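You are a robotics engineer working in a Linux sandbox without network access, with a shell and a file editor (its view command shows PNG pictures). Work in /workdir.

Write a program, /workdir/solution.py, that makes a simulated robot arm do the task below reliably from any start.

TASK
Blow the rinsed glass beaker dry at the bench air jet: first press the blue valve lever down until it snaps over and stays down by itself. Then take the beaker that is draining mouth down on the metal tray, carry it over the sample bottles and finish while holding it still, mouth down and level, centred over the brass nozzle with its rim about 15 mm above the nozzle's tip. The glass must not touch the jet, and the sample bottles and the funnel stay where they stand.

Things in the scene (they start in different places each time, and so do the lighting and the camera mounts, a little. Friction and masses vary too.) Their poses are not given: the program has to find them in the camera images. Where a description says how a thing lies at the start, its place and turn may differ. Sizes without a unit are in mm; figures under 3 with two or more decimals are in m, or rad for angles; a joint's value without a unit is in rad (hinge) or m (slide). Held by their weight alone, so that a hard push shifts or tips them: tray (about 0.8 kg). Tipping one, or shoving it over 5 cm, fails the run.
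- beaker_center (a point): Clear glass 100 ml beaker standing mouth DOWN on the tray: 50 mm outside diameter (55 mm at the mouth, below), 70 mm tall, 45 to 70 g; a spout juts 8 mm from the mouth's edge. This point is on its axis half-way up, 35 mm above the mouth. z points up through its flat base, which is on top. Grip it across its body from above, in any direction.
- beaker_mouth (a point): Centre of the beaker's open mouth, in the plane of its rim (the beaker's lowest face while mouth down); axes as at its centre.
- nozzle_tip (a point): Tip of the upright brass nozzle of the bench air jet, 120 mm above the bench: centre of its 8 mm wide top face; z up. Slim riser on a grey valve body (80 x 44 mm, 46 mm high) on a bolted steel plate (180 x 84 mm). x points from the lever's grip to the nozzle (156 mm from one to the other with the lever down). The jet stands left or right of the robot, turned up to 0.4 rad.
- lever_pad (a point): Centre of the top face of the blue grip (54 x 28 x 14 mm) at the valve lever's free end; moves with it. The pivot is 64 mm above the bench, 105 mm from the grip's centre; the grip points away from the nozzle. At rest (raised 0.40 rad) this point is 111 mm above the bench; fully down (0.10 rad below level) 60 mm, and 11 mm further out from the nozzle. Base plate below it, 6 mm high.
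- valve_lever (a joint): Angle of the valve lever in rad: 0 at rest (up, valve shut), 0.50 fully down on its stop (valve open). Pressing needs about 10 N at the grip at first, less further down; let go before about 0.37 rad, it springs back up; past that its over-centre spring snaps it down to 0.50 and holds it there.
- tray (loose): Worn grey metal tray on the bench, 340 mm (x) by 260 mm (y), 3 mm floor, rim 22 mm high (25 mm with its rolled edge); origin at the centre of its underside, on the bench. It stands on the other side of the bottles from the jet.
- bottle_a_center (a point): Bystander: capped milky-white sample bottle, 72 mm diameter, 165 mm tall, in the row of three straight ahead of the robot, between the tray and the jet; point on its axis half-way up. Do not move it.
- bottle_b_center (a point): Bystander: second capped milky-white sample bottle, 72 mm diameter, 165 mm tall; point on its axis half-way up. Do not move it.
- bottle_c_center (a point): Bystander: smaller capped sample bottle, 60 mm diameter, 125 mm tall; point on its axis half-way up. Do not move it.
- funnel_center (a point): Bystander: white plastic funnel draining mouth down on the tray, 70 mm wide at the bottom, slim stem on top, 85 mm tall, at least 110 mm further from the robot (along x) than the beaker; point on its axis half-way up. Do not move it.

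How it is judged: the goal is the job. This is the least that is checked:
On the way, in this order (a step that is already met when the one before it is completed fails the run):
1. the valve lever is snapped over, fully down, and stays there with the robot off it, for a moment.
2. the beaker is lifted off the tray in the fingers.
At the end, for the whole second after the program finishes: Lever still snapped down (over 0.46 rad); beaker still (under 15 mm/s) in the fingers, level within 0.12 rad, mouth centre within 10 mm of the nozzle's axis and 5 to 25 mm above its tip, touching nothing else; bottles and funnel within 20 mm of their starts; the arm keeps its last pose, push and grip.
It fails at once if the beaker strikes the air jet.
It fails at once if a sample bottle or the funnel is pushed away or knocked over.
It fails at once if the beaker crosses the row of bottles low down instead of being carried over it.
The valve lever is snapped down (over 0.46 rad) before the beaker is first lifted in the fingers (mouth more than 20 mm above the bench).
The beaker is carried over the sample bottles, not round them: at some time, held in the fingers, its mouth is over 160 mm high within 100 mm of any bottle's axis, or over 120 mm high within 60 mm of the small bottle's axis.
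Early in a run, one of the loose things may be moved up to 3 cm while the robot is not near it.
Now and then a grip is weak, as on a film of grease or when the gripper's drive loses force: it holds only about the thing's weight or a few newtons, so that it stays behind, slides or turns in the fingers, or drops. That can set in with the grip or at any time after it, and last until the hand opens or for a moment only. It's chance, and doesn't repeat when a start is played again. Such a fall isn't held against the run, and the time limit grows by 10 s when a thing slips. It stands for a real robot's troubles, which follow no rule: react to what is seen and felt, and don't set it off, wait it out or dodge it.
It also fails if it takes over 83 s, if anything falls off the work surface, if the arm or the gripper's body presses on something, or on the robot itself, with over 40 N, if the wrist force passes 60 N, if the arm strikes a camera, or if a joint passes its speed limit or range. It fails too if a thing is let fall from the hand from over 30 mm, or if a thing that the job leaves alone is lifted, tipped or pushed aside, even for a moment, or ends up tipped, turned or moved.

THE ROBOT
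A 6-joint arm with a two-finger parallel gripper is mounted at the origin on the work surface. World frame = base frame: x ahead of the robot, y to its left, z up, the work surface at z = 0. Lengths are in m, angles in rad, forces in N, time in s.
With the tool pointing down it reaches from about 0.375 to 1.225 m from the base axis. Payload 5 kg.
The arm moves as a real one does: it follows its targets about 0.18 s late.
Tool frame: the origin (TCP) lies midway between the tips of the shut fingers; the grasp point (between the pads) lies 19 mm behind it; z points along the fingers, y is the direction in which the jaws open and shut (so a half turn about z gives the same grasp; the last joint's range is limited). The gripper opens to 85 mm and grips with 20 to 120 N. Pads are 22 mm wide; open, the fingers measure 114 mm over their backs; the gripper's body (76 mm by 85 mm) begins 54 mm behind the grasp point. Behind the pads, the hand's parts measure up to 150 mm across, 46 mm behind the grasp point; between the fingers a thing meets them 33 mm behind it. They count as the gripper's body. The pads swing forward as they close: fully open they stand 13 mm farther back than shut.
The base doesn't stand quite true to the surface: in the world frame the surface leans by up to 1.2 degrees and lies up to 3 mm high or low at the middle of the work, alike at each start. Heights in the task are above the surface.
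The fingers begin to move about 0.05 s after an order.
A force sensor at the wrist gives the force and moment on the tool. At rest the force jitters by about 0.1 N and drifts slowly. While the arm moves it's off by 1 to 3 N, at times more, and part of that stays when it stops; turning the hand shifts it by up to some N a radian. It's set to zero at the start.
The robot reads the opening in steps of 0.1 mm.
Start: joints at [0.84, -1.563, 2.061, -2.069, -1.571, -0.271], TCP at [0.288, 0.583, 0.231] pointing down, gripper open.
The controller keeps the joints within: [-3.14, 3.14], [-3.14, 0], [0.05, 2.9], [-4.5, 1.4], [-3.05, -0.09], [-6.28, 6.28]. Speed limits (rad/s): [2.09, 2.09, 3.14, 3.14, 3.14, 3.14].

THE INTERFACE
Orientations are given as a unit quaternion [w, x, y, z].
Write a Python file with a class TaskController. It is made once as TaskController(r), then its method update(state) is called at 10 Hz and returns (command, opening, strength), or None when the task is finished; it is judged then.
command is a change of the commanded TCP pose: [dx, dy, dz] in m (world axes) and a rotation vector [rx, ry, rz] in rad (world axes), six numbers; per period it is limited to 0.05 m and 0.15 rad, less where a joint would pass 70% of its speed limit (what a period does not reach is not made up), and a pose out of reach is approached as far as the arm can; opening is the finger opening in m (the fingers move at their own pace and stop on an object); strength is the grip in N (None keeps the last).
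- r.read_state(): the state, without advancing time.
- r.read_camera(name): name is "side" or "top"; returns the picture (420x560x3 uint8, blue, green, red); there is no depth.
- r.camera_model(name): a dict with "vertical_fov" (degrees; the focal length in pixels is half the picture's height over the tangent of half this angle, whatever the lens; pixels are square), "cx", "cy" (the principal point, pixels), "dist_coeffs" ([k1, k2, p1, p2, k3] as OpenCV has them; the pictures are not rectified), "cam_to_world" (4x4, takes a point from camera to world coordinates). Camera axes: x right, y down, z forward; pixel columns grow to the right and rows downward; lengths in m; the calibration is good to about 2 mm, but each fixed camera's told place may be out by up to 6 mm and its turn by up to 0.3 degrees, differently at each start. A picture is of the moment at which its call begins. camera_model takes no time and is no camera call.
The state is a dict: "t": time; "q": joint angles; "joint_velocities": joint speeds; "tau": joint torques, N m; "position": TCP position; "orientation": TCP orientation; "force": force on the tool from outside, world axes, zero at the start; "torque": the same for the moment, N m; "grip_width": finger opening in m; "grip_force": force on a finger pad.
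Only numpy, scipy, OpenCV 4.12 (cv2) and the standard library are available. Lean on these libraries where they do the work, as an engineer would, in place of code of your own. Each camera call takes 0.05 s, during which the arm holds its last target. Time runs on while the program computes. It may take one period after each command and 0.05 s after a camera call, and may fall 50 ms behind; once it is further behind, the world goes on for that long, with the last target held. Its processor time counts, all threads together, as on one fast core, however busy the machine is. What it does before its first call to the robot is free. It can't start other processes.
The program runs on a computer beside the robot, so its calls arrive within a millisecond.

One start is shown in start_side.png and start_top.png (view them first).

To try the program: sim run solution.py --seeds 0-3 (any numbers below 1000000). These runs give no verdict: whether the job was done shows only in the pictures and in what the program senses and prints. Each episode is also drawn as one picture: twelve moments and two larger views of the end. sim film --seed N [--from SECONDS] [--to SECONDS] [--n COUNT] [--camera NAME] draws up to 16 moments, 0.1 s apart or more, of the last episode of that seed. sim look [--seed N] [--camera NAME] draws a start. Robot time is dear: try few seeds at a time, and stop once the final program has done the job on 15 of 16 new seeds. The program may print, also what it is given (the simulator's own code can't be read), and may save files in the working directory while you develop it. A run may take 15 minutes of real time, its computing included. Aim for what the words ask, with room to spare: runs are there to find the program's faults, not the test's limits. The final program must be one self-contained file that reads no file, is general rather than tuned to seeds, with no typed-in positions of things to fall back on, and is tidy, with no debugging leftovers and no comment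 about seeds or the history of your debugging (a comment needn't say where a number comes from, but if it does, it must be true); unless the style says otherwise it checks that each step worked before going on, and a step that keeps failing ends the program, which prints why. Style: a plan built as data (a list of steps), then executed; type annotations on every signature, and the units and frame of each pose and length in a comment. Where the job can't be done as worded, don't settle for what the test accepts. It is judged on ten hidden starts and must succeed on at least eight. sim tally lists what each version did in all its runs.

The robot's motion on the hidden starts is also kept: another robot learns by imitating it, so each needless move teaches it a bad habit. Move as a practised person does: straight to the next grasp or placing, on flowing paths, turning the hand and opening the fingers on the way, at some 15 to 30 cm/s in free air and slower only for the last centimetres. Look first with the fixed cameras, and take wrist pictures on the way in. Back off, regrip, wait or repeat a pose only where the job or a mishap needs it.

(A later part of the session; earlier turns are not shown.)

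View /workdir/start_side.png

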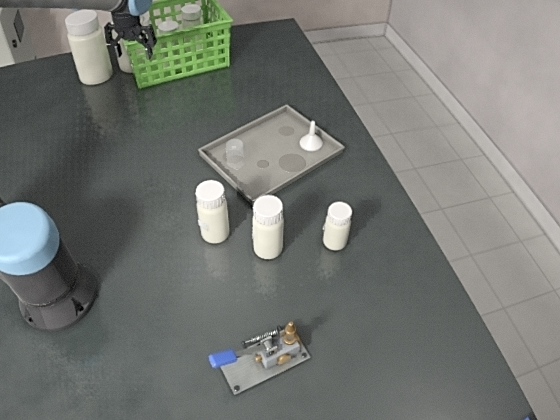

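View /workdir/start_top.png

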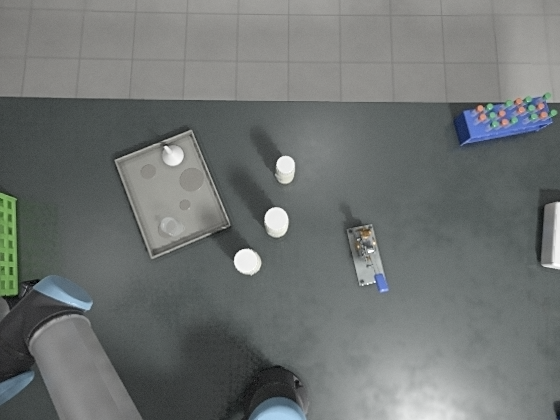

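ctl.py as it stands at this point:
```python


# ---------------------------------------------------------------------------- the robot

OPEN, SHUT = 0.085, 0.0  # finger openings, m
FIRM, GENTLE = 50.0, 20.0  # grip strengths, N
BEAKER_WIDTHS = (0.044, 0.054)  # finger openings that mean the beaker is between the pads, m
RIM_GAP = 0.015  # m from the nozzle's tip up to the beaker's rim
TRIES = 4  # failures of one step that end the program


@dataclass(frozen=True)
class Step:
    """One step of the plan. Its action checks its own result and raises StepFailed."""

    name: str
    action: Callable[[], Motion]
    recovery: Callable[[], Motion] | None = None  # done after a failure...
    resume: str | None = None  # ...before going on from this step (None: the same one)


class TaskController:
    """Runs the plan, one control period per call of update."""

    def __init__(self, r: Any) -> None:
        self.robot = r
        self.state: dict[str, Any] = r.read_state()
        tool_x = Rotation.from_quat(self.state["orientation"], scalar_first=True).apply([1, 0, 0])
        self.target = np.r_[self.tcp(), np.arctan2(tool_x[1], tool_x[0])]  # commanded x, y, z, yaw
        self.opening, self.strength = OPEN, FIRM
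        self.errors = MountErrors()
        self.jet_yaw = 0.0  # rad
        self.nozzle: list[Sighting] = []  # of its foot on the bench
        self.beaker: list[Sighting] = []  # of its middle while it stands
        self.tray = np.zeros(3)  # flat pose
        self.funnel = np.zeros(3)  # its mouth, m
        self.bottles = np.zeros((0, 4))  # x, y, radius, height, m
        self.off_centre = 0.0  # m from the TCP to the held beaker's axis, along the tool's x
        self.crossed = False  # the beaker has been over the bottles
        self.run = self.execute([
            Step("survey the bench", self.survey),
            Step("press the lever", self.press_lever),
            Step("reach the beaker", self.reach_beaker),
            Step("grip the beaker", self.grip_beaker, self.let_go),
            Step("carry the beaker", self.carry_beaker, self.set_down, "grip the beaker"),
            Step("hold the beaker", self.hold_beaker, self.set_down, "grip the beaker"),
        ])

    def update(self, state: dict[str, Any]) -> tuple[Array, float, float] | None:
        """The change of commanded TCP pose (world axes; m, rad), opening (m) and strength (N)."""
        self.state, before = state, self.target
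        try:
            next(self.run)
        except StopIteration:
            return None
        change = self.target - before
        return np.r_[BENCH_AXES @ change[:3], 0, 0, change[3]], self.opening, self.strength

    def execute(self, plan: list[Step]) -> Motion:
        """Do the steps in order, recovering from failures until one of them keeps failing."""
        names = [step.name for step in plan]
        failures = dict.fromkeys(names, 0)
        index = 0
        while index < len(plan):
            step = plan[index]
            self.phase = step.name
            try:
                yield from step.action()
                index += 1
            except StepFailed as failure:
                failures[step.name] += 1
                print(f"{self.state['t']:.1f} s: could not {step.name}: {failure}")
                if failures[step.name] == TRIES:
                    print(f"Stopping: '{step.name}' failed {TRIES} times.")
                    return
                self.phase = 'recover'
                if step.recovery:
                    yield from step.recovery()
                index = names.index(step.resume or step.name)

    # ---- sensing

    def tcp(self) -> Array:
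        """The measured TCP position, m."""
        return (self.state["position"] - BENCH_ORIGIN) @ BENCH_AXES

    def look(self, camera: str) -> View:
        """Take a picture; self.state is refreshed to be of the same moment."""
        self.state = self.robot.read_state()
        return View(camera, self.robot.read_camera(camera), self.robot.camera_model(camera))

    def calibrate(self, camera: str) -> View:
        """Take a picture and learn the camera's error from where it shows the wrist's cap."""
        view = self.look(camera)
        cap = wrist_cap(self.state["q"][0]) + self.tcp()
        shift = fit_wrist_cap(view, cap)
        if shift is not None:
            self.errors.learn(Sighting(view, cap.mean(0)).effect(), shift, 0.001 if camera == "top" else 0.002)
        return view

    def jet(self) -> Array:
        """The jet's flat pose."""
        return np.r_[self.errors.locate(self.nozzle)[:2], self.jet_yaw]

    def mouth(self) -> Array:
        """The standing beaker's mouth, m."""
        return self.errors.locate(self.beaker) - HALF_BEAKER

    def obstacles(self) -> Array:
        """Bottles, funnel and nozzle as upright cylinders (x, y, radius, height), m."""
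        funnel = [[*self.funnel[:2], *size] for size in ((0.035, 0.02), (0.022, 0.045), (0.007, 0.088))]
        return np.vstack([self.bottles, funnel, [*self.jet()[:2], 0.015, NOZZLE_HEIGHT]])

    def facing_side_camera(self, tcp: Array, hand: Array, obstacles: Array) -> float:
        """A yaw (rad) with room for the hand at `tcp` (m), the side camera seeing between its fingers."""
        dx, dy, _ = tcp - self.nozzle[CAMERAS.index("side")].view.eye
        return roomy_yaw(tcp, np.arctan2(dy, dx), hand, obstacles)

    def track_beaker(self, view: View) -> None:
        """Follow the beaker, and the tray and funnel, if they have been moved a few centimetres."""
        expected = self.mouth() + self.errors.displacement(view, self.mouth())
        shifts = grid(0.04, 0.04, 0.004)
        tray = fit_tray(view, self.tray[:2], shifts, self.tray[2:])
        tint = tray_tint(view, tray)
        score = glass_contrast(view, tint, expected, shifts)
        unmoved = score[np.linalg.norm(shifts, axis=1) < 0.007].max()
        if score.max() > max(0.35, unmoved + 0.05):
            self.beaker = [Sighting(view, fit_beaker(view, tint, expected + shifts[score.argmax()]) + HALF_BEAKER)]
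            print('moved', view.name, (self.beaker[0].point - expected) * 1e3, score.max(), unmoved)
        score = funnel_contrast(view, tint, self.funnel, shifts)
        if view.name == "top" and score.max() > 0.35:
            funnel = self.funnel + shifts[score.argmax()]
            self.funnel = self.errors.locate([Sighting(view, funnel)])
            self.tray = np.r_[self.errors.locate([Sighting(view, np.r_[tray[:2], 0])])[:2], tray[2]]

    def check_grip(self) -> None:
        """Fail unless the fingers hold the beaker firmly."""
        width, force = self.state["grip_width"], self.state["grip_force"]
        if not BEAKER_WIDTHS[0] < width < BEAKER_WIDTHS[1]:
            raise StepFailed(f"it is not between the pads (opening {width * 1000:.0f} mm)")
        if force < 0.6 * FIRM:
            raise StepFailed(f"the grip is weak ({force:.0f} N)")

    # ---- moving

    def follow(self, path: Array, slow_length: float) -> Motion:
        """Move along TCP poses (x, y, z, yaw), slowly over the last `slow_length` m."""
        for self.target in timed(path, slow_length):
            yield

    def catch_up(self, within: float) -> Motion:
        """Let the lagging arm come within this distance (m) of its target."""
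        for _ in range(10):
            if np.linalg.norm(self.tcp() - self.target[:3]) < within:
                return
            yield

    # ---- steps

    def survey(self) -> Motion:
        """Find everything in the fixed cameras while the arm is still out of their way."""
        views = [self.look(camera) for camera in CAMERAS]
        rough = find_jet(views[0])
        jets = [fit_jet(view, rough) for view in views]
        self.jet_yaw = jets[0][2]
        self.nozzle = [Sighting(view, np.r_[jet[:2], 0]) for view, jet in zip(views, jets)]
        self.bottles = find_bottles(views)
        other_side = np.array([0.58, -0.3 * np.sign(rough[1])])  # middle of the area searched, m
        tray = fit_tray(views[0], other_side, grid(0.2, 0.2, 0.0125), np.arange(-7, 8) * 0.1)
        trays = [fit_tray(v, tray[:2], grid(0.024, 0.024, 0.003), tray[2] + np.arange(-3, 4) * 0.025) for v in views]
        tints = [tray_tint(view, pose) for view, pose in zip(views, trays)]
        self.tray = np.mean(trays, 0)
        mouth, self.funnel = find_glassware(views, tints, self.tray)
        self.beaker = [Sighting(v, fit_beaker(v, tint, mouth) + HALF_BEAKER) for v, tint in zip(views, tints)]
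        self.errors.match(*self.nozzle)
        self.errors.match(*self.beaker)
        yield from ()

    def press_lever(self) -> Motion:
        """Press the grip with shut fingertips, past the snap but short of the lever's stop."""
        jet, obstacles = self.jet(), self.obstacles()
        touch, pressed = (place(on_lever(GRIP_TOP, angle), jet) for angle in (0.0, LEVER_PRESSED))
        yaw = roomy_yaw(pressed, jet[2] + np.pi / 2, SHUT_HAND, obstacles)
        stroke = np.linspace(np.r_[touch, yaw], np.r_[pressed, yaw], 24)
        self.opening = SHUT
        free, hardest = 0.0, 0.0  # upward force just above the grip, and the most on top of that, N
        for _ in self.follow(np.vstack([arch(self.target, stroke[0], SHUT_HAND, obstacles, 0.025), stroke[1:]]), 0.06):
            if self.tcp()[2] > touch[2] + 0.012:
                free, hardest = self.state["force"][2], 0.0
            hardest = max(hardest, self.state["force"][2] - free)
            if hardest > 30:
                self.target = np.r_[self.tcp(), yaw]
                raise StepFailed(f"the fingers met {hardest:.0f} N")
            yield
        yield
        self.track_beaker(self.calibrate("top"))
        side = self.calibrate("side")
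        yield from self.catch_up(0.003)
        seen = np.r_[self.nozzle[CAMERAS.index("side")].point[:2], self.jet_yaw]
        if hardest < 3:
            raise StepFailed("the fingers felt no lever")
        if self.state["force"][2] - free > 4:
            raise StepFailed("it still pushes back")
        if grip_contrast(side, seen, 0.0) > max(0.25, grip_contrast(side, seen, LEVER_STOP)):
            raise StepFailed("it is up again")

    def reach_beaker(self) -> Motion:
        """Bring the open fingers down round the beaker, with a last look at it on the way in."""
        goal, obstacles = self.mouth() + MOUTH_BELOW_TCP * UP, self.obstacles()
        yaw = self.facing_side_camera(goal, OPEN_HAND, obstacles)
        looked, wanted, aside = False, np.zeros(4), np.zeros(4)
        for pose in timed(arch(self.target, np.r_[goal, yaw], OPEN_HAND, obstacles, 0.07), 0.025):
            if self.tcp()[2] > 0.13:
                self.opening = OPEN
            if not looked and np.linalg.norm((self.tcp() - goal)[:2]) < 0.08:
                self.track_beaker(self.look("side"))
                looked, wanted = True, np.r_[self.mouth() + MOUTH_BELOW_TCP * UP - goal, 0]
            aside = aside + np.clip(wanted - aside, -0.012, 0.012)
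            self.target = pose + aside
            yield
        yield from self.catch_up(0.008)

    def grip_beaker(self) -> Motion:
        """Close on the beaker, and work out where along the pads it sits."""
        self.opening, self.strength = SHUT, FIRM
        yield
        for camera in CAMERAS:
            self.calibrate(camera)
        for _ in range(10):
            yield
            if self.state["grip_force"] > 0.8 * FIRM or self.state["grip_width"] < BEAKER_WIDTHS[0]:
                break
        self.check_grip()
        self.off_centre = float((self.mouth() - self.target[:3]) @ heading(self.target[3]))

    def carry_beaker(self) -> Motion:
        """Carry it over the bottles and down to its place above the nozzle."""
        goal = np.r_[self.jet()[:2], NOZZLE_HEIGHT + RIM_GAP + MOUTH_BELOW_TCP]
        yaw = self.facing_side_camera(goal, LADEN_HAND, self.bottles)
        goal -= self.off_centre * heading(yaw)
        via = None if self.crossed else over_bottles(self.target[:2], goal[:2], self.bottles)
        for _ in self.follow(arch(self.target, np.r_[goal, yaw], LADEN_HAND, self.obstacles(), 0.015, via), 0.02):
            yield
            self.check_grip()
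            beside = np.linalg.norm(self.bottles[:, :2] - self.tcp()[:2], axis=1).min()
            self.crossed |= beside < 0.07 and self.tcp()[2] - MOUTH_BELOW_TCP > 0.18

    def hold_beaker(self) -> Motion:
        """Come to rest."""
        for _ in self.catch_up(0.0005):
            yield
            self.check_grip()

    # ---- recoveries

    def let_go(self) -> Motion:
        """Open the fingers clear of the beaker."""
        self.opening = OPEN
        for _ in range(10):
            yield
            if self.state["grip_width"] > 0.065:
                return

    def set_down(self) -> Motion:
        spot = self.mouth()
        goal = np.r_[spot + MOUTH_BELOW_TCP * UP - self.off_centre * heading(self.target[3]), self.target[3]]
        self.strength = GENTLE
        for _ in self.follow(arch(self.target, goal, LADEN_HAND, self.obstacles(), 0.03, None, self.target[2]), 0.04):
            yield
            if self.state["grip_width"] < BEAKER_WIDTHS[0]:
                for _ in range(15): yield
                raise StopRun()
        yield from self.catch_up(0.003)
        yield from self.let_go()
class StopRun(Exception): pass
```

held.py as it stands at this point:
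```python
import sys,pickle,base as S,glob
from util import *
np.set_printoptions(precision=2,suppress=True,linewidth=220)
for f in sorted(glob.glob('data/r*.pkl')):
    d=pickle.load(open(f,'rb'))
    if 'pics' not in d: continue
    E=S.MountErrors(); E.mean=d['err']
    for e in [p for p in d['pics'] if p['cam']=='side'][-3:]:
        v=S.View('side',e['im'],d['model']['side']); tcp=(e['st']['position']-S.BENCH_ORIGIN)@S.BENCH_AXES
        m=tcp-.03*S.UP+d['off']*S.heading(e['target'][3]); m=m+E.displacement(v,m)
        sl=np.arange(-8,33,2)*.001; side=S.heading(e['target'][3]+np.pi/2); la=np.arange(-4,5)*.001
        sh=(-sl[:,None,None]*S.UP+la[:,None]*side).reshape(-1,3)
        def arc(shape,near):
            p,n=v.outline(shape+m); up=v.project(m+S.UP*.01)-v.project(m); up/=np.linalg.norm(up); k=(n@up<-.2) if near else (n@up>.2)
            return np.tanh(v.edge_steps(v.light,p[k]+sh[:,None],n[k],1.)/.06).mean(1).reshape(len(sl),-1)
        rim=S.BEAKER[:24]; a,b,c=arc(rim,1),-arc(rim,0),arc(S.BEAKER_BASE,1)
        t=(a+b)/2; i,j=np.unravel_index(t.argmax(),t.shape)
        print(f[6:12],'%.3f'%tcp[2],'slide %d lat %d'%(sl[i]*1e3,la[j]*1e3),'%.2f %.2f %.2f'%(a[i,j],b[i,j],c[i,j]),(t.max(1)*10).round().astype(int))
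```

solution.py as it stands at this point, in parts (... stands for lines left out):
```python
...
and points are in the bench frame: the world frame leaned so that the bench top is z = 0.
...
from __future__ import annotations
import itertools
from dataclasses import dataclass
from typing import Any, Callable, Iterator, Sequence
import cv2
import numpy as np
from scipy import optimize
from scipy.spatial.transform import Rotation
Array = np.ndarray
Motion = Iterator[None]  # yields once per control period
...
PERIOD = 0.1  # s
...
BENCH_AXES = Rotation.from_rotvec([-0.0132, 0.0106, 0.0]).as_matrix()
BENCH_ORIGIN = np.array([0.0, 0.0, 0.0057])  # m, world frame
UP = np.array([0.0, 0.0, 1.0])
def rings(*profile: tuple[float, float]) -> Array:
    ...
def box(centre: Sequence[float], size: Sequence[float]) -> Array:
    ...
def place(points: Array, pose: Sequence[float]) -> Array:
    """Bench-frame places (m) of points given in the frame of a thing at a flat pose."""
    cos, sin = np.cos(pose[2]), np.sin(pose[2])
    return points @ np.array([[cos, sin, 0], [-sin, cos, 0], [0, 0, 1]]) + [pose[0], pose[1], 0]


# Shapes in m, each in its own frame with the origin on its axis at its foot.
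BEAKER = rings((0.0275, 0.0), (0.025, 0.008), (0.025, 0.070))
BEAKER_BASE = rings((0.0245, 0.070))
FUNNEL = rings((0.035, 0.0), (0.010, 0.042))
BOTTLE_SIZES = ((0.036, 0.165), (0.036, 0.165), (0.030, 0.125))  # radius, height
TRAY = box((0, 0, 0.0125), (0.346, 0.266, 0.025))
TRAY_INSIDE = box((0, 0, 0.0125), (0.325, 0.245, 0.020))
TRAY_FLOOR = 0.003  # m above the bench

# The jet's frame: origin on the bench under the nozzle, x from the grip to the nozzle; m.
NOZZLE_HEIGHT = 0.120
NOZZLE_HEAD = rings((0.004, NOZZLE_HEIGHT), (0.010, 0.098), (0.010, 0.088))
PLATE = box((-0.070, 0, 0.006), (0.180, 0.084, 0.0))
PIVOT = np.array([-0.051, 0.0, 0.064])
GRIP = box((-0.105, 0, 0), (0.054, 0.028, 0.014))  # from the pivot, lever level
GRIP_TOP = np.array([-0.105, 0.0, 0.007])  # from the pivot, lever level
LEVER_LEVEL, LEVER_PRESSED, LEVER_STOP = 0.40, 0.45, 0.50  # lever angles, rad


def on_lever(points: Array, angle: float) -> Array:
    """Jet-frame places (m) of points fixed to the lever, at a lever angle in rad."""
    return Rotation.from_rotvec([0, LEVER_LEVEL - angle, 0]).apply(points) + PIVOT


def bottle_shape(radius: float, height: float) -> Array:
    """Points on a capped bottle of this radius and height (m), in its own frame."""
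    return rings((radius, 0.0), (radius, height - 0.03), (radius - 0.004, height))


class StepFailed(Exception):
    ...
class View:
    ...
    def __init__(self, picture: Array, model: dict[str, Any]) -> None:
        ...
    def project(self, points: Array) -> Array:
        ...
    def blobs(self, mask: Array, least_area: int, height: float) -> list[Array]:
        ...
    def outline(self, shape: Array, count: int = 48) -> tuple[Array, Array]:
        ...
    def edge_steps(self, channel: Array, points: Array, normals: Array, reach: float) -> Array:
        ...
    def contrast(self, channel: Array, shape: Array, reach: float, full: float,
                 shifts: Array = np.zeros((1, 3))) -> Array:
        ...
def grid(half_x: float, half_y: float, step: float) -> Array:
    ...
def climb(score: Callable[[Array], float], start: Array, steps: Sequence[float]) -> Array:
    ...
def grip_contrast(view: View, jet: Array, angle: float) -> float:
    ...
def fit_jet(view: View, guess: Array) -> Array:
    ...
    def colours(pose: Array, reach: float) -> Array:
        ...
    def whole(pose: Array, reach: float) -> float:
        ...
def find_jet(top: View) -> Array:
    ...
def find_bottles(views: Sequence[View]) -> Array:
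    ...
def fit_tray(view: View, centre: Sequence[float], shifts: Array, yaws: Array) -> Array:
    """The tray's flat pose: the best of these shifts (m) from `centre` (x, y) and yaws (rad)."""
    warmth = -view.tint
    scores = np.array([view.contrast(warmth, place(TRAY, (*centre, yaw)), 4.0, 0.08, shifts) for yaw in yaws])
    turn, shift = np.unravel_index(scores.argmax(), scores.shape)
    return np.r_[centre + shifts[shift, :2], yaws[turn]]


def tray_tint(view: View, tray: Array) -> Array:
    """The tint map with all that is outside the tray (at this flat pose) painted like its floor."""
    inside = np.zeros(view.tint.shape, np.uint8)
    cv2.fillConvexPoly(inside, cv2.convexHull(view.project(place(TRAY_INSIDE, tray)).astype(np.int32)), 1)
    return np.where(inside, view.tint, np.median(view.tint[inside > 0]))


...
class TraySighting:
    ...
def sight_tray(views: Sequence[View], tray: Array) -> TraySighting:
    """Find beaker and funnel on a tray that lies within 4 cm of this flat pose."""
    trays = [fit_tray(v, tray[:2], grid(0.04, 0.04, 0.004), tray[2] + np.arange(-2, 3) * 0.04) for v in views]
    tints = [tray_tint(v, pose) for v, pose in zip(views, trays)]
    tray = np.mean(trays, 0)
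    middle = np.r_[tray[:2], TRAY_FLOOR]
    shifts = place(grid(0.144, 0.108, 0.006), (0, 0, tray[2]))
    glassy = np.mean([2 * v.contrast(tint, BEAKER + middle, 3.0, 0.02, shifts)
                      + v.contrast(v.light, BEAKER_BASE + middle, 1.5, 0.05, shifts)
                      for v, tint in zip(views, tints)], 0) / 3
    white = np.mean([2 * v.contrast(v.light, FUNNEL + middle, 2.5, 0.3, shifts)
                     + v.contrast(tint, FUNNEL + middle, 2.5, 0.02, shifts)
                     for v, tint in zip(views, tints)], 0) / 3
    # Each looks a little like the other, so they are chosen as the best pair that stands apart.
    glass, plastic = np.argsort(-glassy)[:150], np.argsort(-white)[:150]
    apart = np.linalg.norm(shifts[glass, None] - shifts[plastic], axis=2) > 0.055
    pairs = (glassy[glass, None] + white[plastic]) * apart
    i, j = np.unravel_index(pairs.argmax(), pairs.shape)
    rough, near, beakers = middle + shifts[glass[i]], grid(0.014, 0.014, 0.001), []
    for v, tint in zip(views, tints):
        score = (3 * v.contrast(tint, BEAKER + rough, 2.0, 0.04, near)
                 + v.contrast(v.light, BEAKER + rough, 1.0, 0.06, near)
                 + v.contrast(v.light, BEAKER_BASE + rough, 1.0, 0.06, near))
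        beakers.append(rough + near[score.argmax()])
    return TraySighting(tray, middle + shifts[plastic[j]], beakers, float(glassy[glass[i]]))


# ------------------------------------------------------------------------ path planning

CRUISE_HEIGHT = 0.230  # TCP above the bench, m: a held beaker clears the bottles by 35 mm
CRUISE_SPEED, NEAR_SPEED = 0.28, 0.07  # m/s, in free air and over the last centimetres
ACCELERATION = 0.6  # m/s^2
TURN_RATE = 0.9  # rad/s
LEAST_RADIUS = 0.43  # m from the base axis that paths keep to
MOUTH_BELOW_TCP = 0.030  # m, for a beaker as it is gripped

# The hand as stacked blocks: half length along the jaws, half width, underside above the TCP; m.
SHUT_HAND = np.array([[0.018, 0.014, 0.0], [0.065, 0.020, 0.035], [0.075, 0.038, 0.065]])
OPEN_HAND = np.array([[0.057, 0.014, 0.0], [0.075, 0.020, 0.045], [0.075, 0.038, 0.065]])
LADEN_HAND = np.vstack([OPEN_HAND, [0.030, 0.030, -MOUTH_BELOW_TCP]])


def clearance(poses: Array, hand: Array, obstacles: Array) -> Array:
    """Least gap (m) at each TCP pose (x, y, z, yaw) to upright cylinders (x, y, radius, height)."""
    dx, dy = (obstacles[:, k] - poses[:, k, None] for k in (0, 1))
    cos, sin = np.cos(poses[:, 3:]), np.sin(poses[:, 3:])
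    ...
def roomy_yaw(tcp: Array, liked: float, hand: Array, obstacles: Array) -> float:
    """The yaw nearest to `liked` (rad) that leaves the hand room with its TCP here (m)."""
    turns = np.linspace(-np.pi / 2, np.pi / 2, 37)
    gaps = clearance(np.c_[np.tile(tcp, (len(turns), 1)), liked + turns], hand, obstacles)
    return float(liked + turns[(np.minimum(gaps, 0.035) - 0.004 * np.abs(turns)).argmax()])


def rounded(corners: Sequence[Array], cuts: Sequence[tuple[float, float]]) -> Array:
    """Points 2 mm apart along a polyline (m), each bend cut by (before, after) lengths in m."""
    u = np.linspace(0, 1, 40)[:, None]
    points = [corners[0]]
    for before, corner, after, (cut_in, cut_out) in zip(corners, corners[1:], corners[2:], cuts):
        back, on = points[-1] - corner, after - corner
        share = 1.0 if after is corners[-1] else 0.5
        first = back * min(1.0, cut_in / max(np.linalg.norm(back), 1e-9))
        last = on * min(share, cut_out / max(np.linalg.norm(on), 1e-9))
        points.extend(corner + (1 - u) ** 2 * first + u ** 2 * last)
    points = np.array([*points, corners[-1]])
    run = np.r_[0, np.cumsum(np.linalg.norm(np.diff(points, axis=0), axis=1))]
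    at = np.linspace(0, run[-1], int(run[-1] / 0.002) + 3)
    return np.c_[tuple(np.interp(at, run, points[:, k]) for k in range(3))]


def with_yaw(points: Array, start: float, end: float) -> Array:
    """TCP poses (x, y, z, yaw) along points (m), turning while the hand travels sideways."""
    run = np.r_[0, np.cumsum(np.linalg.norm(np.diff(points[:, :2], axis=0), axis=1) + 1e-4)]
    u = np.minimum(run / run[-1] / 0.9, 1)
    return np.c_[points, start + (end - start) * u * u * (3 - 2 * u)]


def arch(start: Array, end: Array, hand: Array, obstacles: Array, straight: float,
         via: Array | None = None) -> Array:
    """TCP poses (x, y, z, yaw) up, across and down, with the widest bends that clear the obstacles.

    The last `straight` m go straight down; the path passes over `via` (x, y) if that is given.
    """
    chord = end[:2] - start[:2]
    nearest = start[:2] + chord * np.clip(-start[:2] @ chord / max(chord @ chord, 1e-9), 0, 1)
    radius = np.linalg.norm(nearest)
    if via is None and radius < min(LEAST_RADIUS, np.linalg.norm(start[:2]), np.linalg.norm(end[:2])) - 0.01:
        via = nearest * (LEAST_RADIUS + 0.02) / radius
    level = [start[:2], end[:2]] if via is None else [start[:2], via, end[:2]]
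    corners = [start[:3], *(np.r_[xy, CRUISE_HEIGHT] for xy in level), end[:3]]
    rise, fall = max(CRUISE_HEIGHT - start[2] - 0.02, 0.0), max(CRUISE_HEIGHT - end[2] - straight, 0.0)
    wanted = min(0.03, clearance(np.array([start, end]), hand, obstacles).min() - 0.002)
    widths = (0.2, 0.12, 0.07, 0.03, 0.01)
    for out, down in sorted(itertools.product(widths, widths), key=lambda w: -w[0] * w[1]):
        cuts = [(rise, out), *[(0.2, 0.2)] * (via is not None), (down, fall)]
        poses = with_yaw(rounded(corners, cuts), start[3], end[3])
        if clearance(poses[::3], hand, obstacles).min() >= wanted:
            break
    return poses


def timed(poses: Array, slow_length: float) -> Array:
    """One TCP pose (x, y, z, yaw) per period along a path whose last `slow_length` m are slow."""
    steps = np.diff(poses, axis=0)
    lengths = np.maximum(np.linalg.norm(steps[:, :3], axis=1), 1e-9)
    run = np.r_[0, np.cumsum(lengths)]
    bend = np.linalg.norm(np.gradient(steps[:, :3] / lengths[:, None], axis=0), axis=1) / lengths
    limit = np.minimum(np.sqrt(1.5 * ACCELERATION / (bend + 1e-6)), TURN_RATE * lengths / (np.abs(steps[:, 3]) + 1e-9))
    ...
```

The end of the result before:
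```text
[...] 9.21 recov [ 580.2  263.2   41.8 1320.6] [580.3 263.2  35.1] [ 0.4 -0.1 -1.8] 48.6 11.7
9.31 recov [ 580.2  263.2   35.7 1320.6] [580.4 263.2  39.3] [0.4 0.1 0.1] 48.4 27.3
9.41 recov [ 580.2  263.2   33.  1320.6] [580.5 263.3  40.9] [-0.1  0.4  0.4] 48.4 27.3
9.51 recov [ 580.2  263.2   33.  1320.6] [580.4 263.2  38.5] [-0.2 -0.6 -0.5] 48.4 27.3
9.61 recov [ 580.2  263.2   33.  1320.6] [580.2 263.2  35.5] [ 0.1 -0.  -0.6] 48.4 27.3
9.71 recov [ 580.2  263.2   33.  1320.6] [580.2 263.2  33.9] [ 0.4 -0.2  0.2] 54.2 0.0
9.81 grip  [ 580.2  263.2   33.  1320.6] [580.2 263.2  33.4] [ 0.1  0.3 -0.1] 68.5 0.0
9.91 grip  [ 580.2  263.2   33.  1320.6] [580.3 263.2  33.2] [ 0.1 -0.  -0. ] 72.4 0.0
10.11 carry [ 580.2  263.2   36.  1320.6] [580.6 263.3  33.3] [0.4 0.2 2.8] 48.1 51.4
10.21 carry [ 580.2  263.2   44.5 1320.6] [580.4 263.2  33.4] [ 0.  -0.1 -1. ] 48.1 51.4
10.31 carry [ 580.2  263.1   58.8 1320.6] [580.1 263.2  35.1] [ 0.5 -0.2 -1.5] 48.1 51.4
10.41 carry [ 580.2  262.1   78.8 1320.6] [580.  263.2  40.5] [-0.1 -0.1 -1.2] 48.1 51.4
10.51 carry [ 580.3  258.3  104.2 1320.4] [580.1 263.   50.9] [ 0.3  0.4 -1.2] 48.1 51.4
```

```bash
cd /workdir; python3 - <<'E'
s=open('base.py').read()
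def rep(a,b):
    global s
    assert s.count(a)==1,a
    s=s.replace(a,b)
rep('''def heading(''','''def unplace(points: Array, pose: Array) -> Array:
    """The inverse of place: bench-frame points (m) in the frame of a thing at a flat pose."""
    return place(points - [pose[0], pose[1], 0], (0, 0, -pose[2]))


def heading(''')
rep('''def bottle_shape(''','''def tray_margin(points: Array, tray: Array) -> Array:
    """How far (m) points lie inside the rim of a tray at this flat pose; negative outside."""
    return (TRAY.max(0) - np.abs(unplace(points, tray)))[..., :2].min(-1)


def bottle_shape(''')
a=s.index('def tray_tint'); b=s.index('def glass_contrast')
s=s[:a]+'''def glass_map(view: View, tray: Array | None) -> Array:
    """A map in which glass is high: for glass on a tray at this flat pose, or (None) on the bench."""
    if tray is None:
        return 0.25 * view.light
    inside = np.zeros(view.tint.shape, np.uint8)
    cv2.fillConvexPoly(inside, cv2.convexHull(view.project(place(TRAY_INSIDE, tray)).astype(np.int32)), 1)
    return np.where(inside, view.tint, np.median(view.tint[inside > 0]))


'''+s[b:]
s=s.replace('tint: Array','glass: Array').replace('view.contrast(tint,','view.contrast(glass,').replace('tints: Sequence','maps: Sequence').replace('likeness(v, tint, middle, shifts) for v, tint in zip(views, tints)','likeness(view, glass, middle, shifts) for view, glass in zip(views, maps)')
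rep('looks like the beaker standing on the tray','looks like the standing beaker')
rep('''    glass, plastic = np.argsort(-glassy)[:150], np.argsort(-white)[:150]
    apart = np.linalg.norm(shifts[glass, None] - shifts[plastic], axis=2) > 0.055
    pairs = (glassy[glass, None] + white[plastic]) * apart
    i, j = np.unravel_index(pairs.argmax(), pairs.shape)
    if glassy[glass[i]] < 0.3:
        raise StepFailed("the beaker is not to be seen on the tray")
    return middle + shifts[glass[i]], middle + shifts[plastic[j]]
''','''    beakers, funnels = np.argsort(-glassy)[:150], np.argsort(-white)[:150]
    apart = np.linalg.norm(shifts[beakers, None] - shifts[funnels], axis=2) > 0.055
    pairs = (glassy[beakers, None] + white[funnels]) * apart
    i, j = np.unravel_index(pairs.argmax(), pairs.shape)
    if glassy[beakers[i]] < 0.3:
        raise StepFailed("the beaker is not to be seen on the tray")
    return middle + shifts[beakers[i]], middle + shifts[funnels[j]]


def mouth_down_contrast(side: View, mouth: Array, shifts: Array) -> Array:
    """How much (-1 to 1) each shift (m) from `mouth` looks like the beaker mouth down, from the side.

    Each layer of glass adds light, so there are steps at both arcs of the rim and below the base.
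    """
    upward = np.diff(side.project(np.array([mouth, mouth + HALF_BEAKER])), axis=0)[0]
    steps = []
    for ring, far in ((BEAKER_RIM, False), (BEAKER_RIM, True), (BEAKER_BASE, False)):
        points, normals = side.outline(ring + mouth)
        arc = (normals @ upward / np.linalg.norm(upward)) * (1 if far else -1) > 0.2
        step = side.edge_steps(side.light, points[arc] + shifts[:, None], normals[arc], 1.0)
        steps.append(np.tanh(step / 0.1).mean(1) * (-1 if far else 1))
    return np.mean(steps, 0)


def seen_slide(side: View, mouth: Array, yaw: float) -> float:
    """How far (m) the held beaker clearly shows below where its `mouth` (m) should; else zero."""
    shifts = grid(0.024, 0.003, 0.001)
    slides = shifts[:, 0] + 0.012
    score = mouth_down_contrast(side, mouth, shifts[:, 1:2] * heading(yaw + np.pi / 2) - slides[:, None] * UP)
    print('slide %.0f score %.2f at0 %.2f'%(slides[score.argmax()]*1e3,score.max(),score[np.abs(slides) < 0.0035].max()))
    clear = score.max() > max(0.35, score[np.abs(slides) < 0.0035].max() + 0.1)
    return float(slides[score.argmax()]) if clear else 0.0
''')
rep('BEAKER_BASE = rings((0.0245, 0.070))\n','BEAKER_RIM, BEAKER_BASE = rings((0.0275, 0.0)), rings((0.0245, 0.070))\n')
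a=s.index('def arch('); b=s.index('def over_bottles')
s=s[:a]+'''def arch(start: Array, end: Array, hand: Array, obstacles: Array, straight: float,
         via: Array | None = None, height: float = CRUISE_HEIGHT) -> Array:
    """TCP poses (x, y, z, yaw) up, across and down, with the widest bends that clear the obstacles.

    It crosses at `height` (m), by way of `via` (x, y) if given; the last `straight` m go straight down.
    """
    chord = end[:2] - start[:2]
    if np.linalg.norm(chord) < 0.04:
        height = max(start[2], end[2])
    nearest = start[:2] + chord * np.clip(-start[:2] @ chord / max(chord @ chord, 1e-9), 0, 1)
    radius = np.linalg.norm(nearest)
    if via is None and radius < min(LEAST_RADIUS, np.linalg.norm(start[:2]), np.linalg.norm(end[:2])) - 0.01:
        via = nearest * (LEAST_RADIUS + 0.02) / radius
    rise, fall = height - start[2] - 0.02, height - end[2] - straight  # lengths that may be bent, m
    wanted = min(0.03, clearance(np.array([start, end]), hand, obstacles).min() - 0.002)
    widths = (0.2, 0.12, 0.07, 0.03, 0.01)
    for out, down in sorted(itertools.product(widths, widths), key=lambda pair: -pair[0] * pair[1]):
        bends = [(start[:2], rise, out), (via, 0.2, 0.2), (end[:2], down, fall)]
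        bends = [(np.r_[xy, height], *cuts) for xy, *cuts in bends if xy is not None and min(cuts) > 0]
        poses = with_yaw(rounded(start[:3], bends, end[:3]), start[3], end[3])
        if clearance(poses[::3], hand, obstacles).min() >= wanted:
            break
    return poses


'''+s[b:]
a=s.index('def rounded('); b=s.index('    run = np.r_[0, np.cumsum(np.linalg.norm(np.diff(points, axis=0)')
s=s[:a]+'''def rounded(start: Array, bends: Sequence[tuple[Array, float, float]], end: Array) -> Array:
    """Points 2 mm apart along a polyline whose bends (corner, cut before, cut after; m) are rounded."""
    u = np.linspace(0, 1, 40)[:, None]
    points = [start]
    for (corner, cut_in, cut_out), after in zip(bends, [bend[0] for bend in bends[1:]] + [end]):
        back, on = points[-1] - corner, after - corner
        first = back * min(1.0, cut_in / max(np.linalg.norm(back), 1e-9))
        last = on * min(1.0 if after is end else 0.5, cut_out / max(np.linalg.norm(on), 1e-9))
        points.extend(corner + (1 - u) ** 2 * first + u ** 2 * last)
    points = np.array([*points, end])
'''+s[b:]
rep("MOUTH_BELOW_TCP = 0.030","HOVER_HEIGHT = 0.145  # TCP above the bench, m: clear of the lever, and of the standing beaker's picture\nMOUTH_BELOW_TCP = 0.030")
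open('base.py','w').write(s)

s=open('ctl.py').read()
rep('FIRM, GENTLE = 50.0, 20.0','GENTLE, FIRM, HARD = 20.0, 50.0, 80.0')
rep('''        self.opening, self.strength = OPEN, FIRM
''','''        self.lookout = self.target  # a pose in which the arm hides nothing from the cameras
        self.opening, self.strength = OPEN, FIRM
''')
a=s.index('            Step("press the lever"'); b=s.index('        ])\n')
s=s[:a]+'''            Step("press the lever", self.press_lever, self.hover),
            Step("reach the beaker", self.reach_beaker, self.regain_beaker),
            Step("grip the beaker", self.grip_beaker, self.regain_beaker, "reach the beaker"),
            Step("carry the beaker", self.carry_beaker, self.regain_beaker, "reach the beaker"),
            Step("hold the beaker", self.hold_beaker, self.regain_beaker, "reach the beaker"),
'''+s[b:]
rep('''        except StopIteration:
            return None
''','''        except StopIteration:
            return None
        except StepFailed as failure:
            print(f"Stopping: {failure}.")
            return None
''')
rep('''                    print(f"Stopping: '{step.name}' failed {TRIES} times.")
                    return
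                self.phase = 'recover'
''','''                    raise StepFailed(f"could not {step.name} in {TRIES} tries") from failure
''')
rep("            self.phase = step.name\n","")
a=s.index('    def track_beaker'); b=s.index('    # ---- moving')
s=s[:a]+'''    def track_beaker(self, view: View) -> bool:
        """Follow the standing beaker, tray and funnel if moved up to 4 cm; say if the beaker shows."""
        expected = self.mouth() + self.errors.displacement(view, self.mouth())
        shifts = grid(0.04, 0.04, 0.004)
        tray = fit_tray(view, self.tray[:2], shifts, self.tray[2:])
        glass = glass_map(view, tray if tray_margin(expected, self.tray) > 0 else None)
        if view.name == "top":
            self.tray = np.r_[self.errors.locate([Sighting(view, tray * [1, 1, 0])])[:2], tray[2]]
            score = funnel_contrast(view, glass, self.funnel, shifts)
            if score.max() > 0.4:
                self.funnel = self.errors.locate([Sighting(view, self.funnel + shifts[score.argmax()])])
        score = glass_contrast(view, glass, expected, shifts)
        print('track',view.name,shifts[score.argmax()]*1e3,'%.2f'%score.max())
        if score.max() > max(0.35, score[np.linalg.norm(shifts, axis=1) < 0.006].max() + 0.05):
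            self.beaker = [Sighting(view, fit_beaker(view, glass, expected + shifts[score.argmax()]) + HALF_BEAKER)]
            print('MOVED')
        return bool(score.max() > 0.35)

    def search_beaker(self, near: Array) -> None:
        """Find a beaker that fell within 25 cm of `near` (m); fail unless it stands mouth down."""
        views = [self.look(camera) for camera in CAMERAS]
        found = []
        for tray, floor in ((self.tray, TRAY_FLOOR), (None, 0.0)):
            middle, shifts = np.r_[near[:2], floor], grid(0.25, 0.25, 0.005)
            margin = tray_margin(middle + shifts, self.tray) * (-1 if tray is None else 1)
            shifts = shifts[(margin > 0.02) & (self.room(middle + shifts, BEAKER_BLOCK, 0.0) > -0.01)]
            if len(shifts):
                maps = [glass_map(view, tray) for view in views]
                score = np.mean([glass_contrast(view, glass, middle + self.errors.displacement(view, middle), shifts)
                                 for view, glass in zip(views, maps)], 0)
                found.append((score.max(), middle + shifts[score.argmax()], maps))
        score, mouth, maps = max(found, key=lambda place: place[0])
        mouths = [fit_beaker(view, glass, mouth + self.errors.displacement(view, mouth))
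                  for view, glass in zip(views, maps)]
        self.beaker = [Sighting(view, seen + HALF_BEAKER) for view, seen in zip(views, mouths)]
        print('search',score,mouth,mouths,mouth_down_contrast(views[1], mouths[1], grid(0.002, 0.002, 0.001)).max())
        if score < 0.55 or mouth_down_contrast(views[1], mouths[1], grid(0.002, 0.002, 0.001)).max() < 0.1:
            raise StepFailed("the beaker fell and is not to be seen standing mouth down")

    def room(self, mouths: Array, hand: Array, yaw: float) -> Array:
        """Gap (m) to bottles, funnel and the whole jet for the hand at beakers standing at `mouths` (m)."""
        jet = place(np.outer([-0.01, -0.07, -0.13], [1, 0, 0]), self.jet())
        obstacles = np.vstack([self.obstacles(), [[x, y, 0.055, 0.09] for x, y, _ in jet]])
        return clearance(np.c_[mouths + MOUTH_BELOW_TCP * UP, np.full(len(mouths), yaw)], hand, obstacles)

    def holding(self) -> bool:
        """Whether the fingers are as far apart as the beaker is wide."""
        return bool(BEAKER_WIDTHS[0] < self.state["grip_width"] < BEAKER_WIDTHS[1])

    def check_grip(self) -> None:
        """Fail unless the fingers hold the beaker firmly."""
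        if not self.holding():
            raise StepFailed(f"it is not between the pads (opening {self.state['grip_width'] * 1000:.0f} mm)")
        if self.state["grip_force"] < 0.75 * FIRM:
            raise StepFailed(f"the grip is weak ({self.state['grip_force']:.0f} N)")

    def slide(self) -> float:
        """How far (m) the side camera shows the beaker to have slid down in the fingers."""
        side = self.look("side")
        mouth = self.tcp() + self.to_mouth(self.target[3])
        return seen_slide(side, mouth + self.errors.displacement(side, mouth), self.target[3])

    def check_seat(self) -> None:
        """Fail if the beaker has slid or turned in the fingers."""
        slide = self.slide()
        if abs(slide) > 0.005:
            raise StepFailed(f"it has shifted {abs(slide) * 1000:.0f} mm in the fingers")

    def to_mouth(self, yaw: float) -> Array:
        """From the TCP to the held beaker's mouth (m), with the hand at this yaw (rad)."""
        return self.off_centre * heading(yaw) - MOUTH_BELOW_TCP * UP

'''+s[b:]
rep('''    # ---- steps
''','''    def upward_push(self, above: float) -> float:
        """The upward force (N) gained since the TCP was last higher than `above` (m)."""
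        if self.tcp()[2] > above:
            self.free_force = self.state["force"][2]
        return float(self.state["force"][2] - self.free_force)

    def halt(self) -> None:
        """Take back the part of the command that the arm has not yet followed."""
        self.target = self.target + np.r_[np.clip(self.tcp() - self.target[:3], -0.025, 0.025), 0]

    # ---- steps
''')
rep("        self.crossed = False","        self.free_force = 0.0  # vertical force reading in free air, N\n        self.crossed = False")
rep("        tints = [tray_tint(view, pose)","        maps = [glass_map(view, pose)")
rep("find_glassware(views, tints,","find_glassware(views, maps,")
rep("fit_beaker(v, tint, mouth) + HALF_BEAKER) for v, tint in zip(views, tints)","fit_beaker(v, glass, mouth) + HALF_BEAKER) for v, glass in zip(views, maps)")
a=s.index('        free, hardest = 0.0'); b=s.index('        yield\n        self.track_beaker')
s=s[:a]+'''        path = np.vstack([arch(self.target, stroke[0], SHUT_HAND, obstacles, 0.025), stroke[1:]])
        free_above, hardest = touch[2] + 0.012, 0.0  # m, N
        for _ in self.follow(path, 0.06):
            yield
            hardest = max(hardest, self.upward_push(free_above))
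            if hardest > 30:
                self.halt()
                raise StepFailed(f"the fingers met {hardest:.0f} N")
'''+s[b:]
rep('self.state["force"][2] - free > 4','self.upward_push(free_above) > 4')
s=s[:s.index('    def reach_beaker')]+'''    def reach_beaker(self) -> Motion:
        """Bring the open fingers down round the beaker, with a last look at it on the way in."""
        goal, obstacles = self.mouth() + MOUTH_BELOW_TCP * UP, self.obstacles()
        distance = np.linalg.norm(goal - self.target[:3])
        if distance < 0.003:
            return
        round_it = distance < 0.04  # the fingers are round it already: no turning, nothing to see
        yaw = self.target[3] if round_it else self.facing_side_camera(goal, OPEN_HAND, obstacles)
        looked, wanted, aside = round_it, np.zeros(4), np.zeros(4)
        for pose in timed(arch(self.target, np.r_[goal, yaw], OPEN_HAND, obstacles, 0.07), 0.025):
            if self.tcp()[2] > 0.13:
                self.opening = OPEN
            beside = np.linalg.norm((self.tcp() - goal)[:2])
            if not looked and beside < 0.08:
                self.track_beaker(self.look("side"))
                looked, wanted = True, np.r_[self.mouth() + MOUTH_BELOW_TCP * UP - goal, 0]
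            if self.upward_push(0.11) > 10 and beside < 0.08:
                self.halt()
                raise StepFailed("the fingers landed on something")
            aside = aside + np.clip(wanted - aside, -0.012, 0.012)
            self.target = pose + aside
            yield
        yield from self.catch_up(0.008)

    def grip_beaker(self) -> Motion:
        """Close on the beaker, and work out where along the pads it sits."""
        self.opening, self.strength = SHUT, FIRM
        yield
        for camera in CAMERAS:
            self.calibrate(camera)
        for _ in range(10):
            yield
            if self.state["grip_force"] > 0.9 * FIRM or self.state["grip_width"] < BEAKER_WIDTHS[0]:
                break
        self.off_centre = float((self.mouth() - self.target[:3]) @ heading(self.target[3]))
        self.check_grip()

    def carry_beaker(self) -> Motion:
        """Carry it over the bottles and down to the nozzle, seeing first that it has not slid."""
        mouth = np.r_[self.jet()[:2], NOZZLE_HEIGHT + RIM_GAP]
        yaw = self.facing_side_camera(mouth + MOUTH_BELOW_TCP * UP, LADEN_HAND, self.bottles)
        goal = np.r_[mouth - self.to_mouth(yaw), yaw]
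        via = None if self.crossed else over_bottles(self.target[:2], goal[:2], self.bottles)
        looked = False
        for _ in self.follow(arch(self.target, goal, LADEN_HAND, self.obstacles(), 0.015, via), 0.02):
            yield
            self.check_grip()
            beside = np.linalg.norm(self.bottles[:, :2] - self.tcp()[:2], axis=1).min()
            self.crossed |= bool(beside < 0.07 and self.tcp()[2] - MOUTH_BELOW_TCP > 0.18)
            if not looked and np.linalg.norm(self.target[:3] - goal[:3]) < 0.045:
                looked = True
                self.check_seat()

    def hold_beaker(self) -> Motion:
        """Come to rest, and make sure that the beaker still sits as it was gripped."""
        for _ in self.catch_up(0.001):
            yield
            self.check_grip()
        self.check_seat()
        yield
        self.check_grip()

    # ---- recoveries

    def hover(self) -> Motion:
        """Rise straight up, clear of what is under the hand."""
        above = np.r_[self.target[:2], max(self.target[2], HOVER_HEIGHT), self.target[3]]
        yield from self.follow(np.linspace(self.target, above, 50), 0.0)
        yield from self.catch_up(0.015)

    def regain_beaker(self) -> Motion:
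        """End with the fingers open and the beaker standing at a known place."""
        lifted = self.tcp()[2] - MOUTH_BELOW_TCP > 0.02
        if self.holding():
            yield from self.set_down(lifted)
        stood, parted = self.holding(), self.tcp()
        self.opening = OPEN
        for _ in range(10):
            if self.state["grip_width"] < 0.06:
                yield
        if stood and not lifted:
            return
        if parted[2] < 0.125:  # too low for it to have tumbled
            yield from self.hover()
            if self.track_beaker(self.look("side")):
                return
        yield from self.follow(arch(self.target, self.lookout, OPEN_HAND, self.obstacles(), 0.02), 0.0)
        self.search_beaker(parted)

    def free_spot(self) -> Array:
        """The nearest place (m) on tray or bench where the beaker can be stood and gripped again."""
        spots = np.r_[self.target[:2], 0] + grid(0.25, 0.25, 0.01)
        margin = tray_margin(spots, self.tray)
        spots[margin > 0, 2] = TRAY_FLOOR
        free = ((np.abs(margin) > 0.055) & (self.room(spots, LADEN_HAND, self.target[3]) > 0.025)
                & (np.linalg.norm(spots, axis=1) > LEAST_RADIUS) & (spots[:, 0] < 0.8))
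        spots = np.vstack([self.mouth(), spots[free]])
        return spots[np.linalg.norm(spots[:, :2] - self.target[:2], axis=1).argmin()]

    def set_down(self, lifted: bool) -> Motion:
        """Squeeze harder and stand the beaker down by the shortest way; ends early if it drops."""
        yaw, obstacles = self.target[3], self.obstacles()
        spot = self.free_spot() if lifted else self.mouth()
        side = self.nozzle[CAMERAS.index("side")].view
        middle = spot + HALF_BEAKER
        self.beaker = [Sighting(side, middle + self.errors.displacement(side, middle))]
        goal = np.r_[spot - self.to_mouth(yaw), yaw]
        for height in (max(self.target[2], 0.195), CRUISE_HEIGHT):  # stay low if that clears everything
            path = arch(self.target, goal, LADEN_HAND, obstacles, 0.04, None, height)
            if clearance(path[len(path) // 10:], LADEN_HAND, obstacles).min() > 0.01:
                break
        for _ in self.follow(path, 0.04):
            landing = self.target[2] < goal[2] + 0.05
            self.strength = GENTLE if landing else HARD  # a gentle grip lets a slid beaker yield
            yield
            if not self.holding() or (self.upward_push(goal[2] + 0.04) > 5 and lifted):
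                self.halt()
                return
        yield from self.catch_up(0.003)
'''
open('ctl.py','w').write(s)
s=open('base.py').read()
rep("LADEN_HAND = np.vstack([OPEN_HAND, [0.030, 0.030, -MOUTH_BELOW_TCP]])","BEAKER_BLOCK = np.array([[0.028, 0.028, -MOUTH_BELOW_TCP]])\nLADEN_HAND = np.vstack([OPEN_HAND, BEAKER_BLOCK])")
open('base.py','w').write(s)
E
cat base.py ctl.py > full.py
cat > replay.py <<'E'
import full as S,pickle,glob,numpy as np,time
np.set_printoptions(precision=3,suppress=True,linewidth=220)
class R:
    def __init__(s,d): s.d=d; s.e=d['pics'][0]; s.q=[]
    def read_state(s): return s.q[0]['st'] if s.q else s.e['st']
    def read_camera(s,c): e=s.q.pop(0); assert e['cam']==c; return e['im']
    def camera_model(s,c): return s.d['model'][c]
def start(f):
    d=pickle.load(open(f,'rb'))
    if 'pics' not in d: return None,None,None
    r=R(d); c=S.TaskController(r); P=d['pics']; r.q=P[:2]; list(c.survey())
    for e in P[2:]:
        if e['phase'][:4] in('pres','grip'): r.q=[e]; c.calibrate(e['cam'])
    return d,r,c
if __name__=='__main__':
  for f in sorted(glob.glob('data/d*.pkl')):
    d,r,c=start(f); P=d['pics']; r.q=[P[-1],P[-2]]; near=[e for e in d['log'] if e['phase'][:5]=='carry' and e['st']['grip_force']>30][-1]['st']['position']; print(f); t=time.time()
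    try: c.search_beaker(near); print('  standing',time.time()-t)
    except S.StepFailed as e: print('  ',e)
  for f in sorted(glob.glob('data/r*.pkl')):
    d,r,c=start(f)
    if d is None: continue
    g=[e for e in d['log'] if e['phase'][:4]=='grip'][-1]['target']; c.off_centre=(c.mouth()-g[:3])@S.heading(g[3]); print(f,'off %.1f'%(c.off_centre*1e3),(c.jet()-d['jet'])*1e3)
    for e in [p for p in d['pics'] if p['cam']=='side'][-3:]:
        r.q=[e]; c.target=e['target']; print('   z %.3f'%e['st']['position'][2],end=' '); c.slide()
E
python3 replay.py
```

```text
data/d365287.pkl
search 0.8469697 [ 0.6   -0.221  0.003] [array([ 0.596, -0.219,  0.003]), array([ 0.598, -0.222,  0.003])] 0.20133185
  standing 0.2324542999267578
data/d371277.pkl
search 0.4705634 [0.598 0.198 0.   ] [array([0.589, 0.197, 0.   ]), array([0.609, 0.216, 0.   ])] 0.08226653
   the beaker fell and is not to be seen standing mouth down
data/d374034.pkl
search 0.8143312 [ 0.734 -0.061  0.   ] [array([ 0.731, -0.07 ,  0.   ]), array([ 0.731, -0.059,  0.   ])] 0.23934244
  standing 0.21605515480041504
data/d375680.pkl
search 0.5444021 [0.522 0.241 0.003] [array([0.529, 0.251, 0.003]), array([0.526, 0.245, 0.003])] 0.085659176
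   the beaker fell and is not to be seen standing mouth down
data/d388721.pkl
search 0.60166574 [0.434 0.063 0.   ] [array([0.434, 0.056, 0.   ]), array([0.439, 0.064, 0.   ])] 0.099720895
   the beaker fell and is not to be seen standing mouth down
data/d401117.pkl
search 0.5184301 [ 0.473 -0.311  0.003] [array([ 0.463, -0.311,  0.003]), array([ 0.465, -0.312,  0.003])] 0.10396826
   the beaker fell and is not to be seen standing mouth down
data/r360795.pkl off 2.3 [0.255 2.315 0.   ]
   z 0.228 slide 36 score 0.37 at0 0.10
   z 0.199 slide -1 score 0.55 at0 0.55
   z 0.168 slide -1 score 0.53 at0 0.53
data/r365287.pkl off 2.1 [-0.122  3.083  0.   ]
   z 0.225 slide 2 score 0.63 at0 0.63
   z 0.192 slide 2 score 0.61 at0 0.61
   z 0.162 slide 2 score 0.61 at0 0.61
data/r371277.pkl off 0.6 [0.029 3.781 0.   ]
   z 0.227 slide 3 score 0.60 at0 0.60
   z 0.202 slide -1 score 0.60 at0 0.60
   z 0.161 slide 1 score 0.66 at0 0.66
data/r374034.pkl off 2.1 [0.821 3.456 0.   ]
   z 0.222 slide 0 score 0.54 at0 0.54
   z 0.184 slide 0 score 0.60 at0 0.60
   z 0.161 slide 1 score 0.60 at0 0.60
data/r374611.pkl off 3.6 [-0.208  2.716  0.   ]
   z 0.224 slide 0 score 0.22 at0 0.22
   z 0.189 slide 1 score 0.61 at0 0.61
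   z 0.167 slide 3 score 0.64 at0 0.64
data/r375680.pkl off 1.7 [0.151 2.04  0.   ]
   z 0.230 slide 8 score 0.24 at0 0.12
   z 0.216 slide -3 score 0.66 at0 0.66
   z 0.168 slide -4 score 0.54 at0 0.51
data/r388721.pkl off 3.3 [0.338 2.055 0.   ]
   z 0.226 slide 0 score 0.58 at0 0.58
   z 0.190 slide -3 score 0.51 at0 0.51
   z 0.167 slide -2 score 0.54 at0 0.54
data/r396090.pkl off 2.0 [-0.192  1.851  0.   ]
   z 0.229 slide 0 score 0.39 at0 0.39
   z 0.208 slide 0 score 0.56 at0 0.56
   z 0.167 slide 1 score 0.58 at0 0.58
data/r401117.pkl off 1.4 [-0.308  3.105  0.   ]
   z 0.223 slide 3 score 0.58 at0 0.58
   z 0.185 slide 1 score 0.65 at0 0.65
   z 0.162 slide 3 score 0.69 at0 0.69
data/r401229.pkl off 4.2 [0.434 3.037 0.   ]
   z 0.228 slide 0 score 0.30 at0 0.30
   z 0.198 slide -1 score 0.54 at0 0.54
   z 0.167 slide -2 score 0.64 at0 0.64
```

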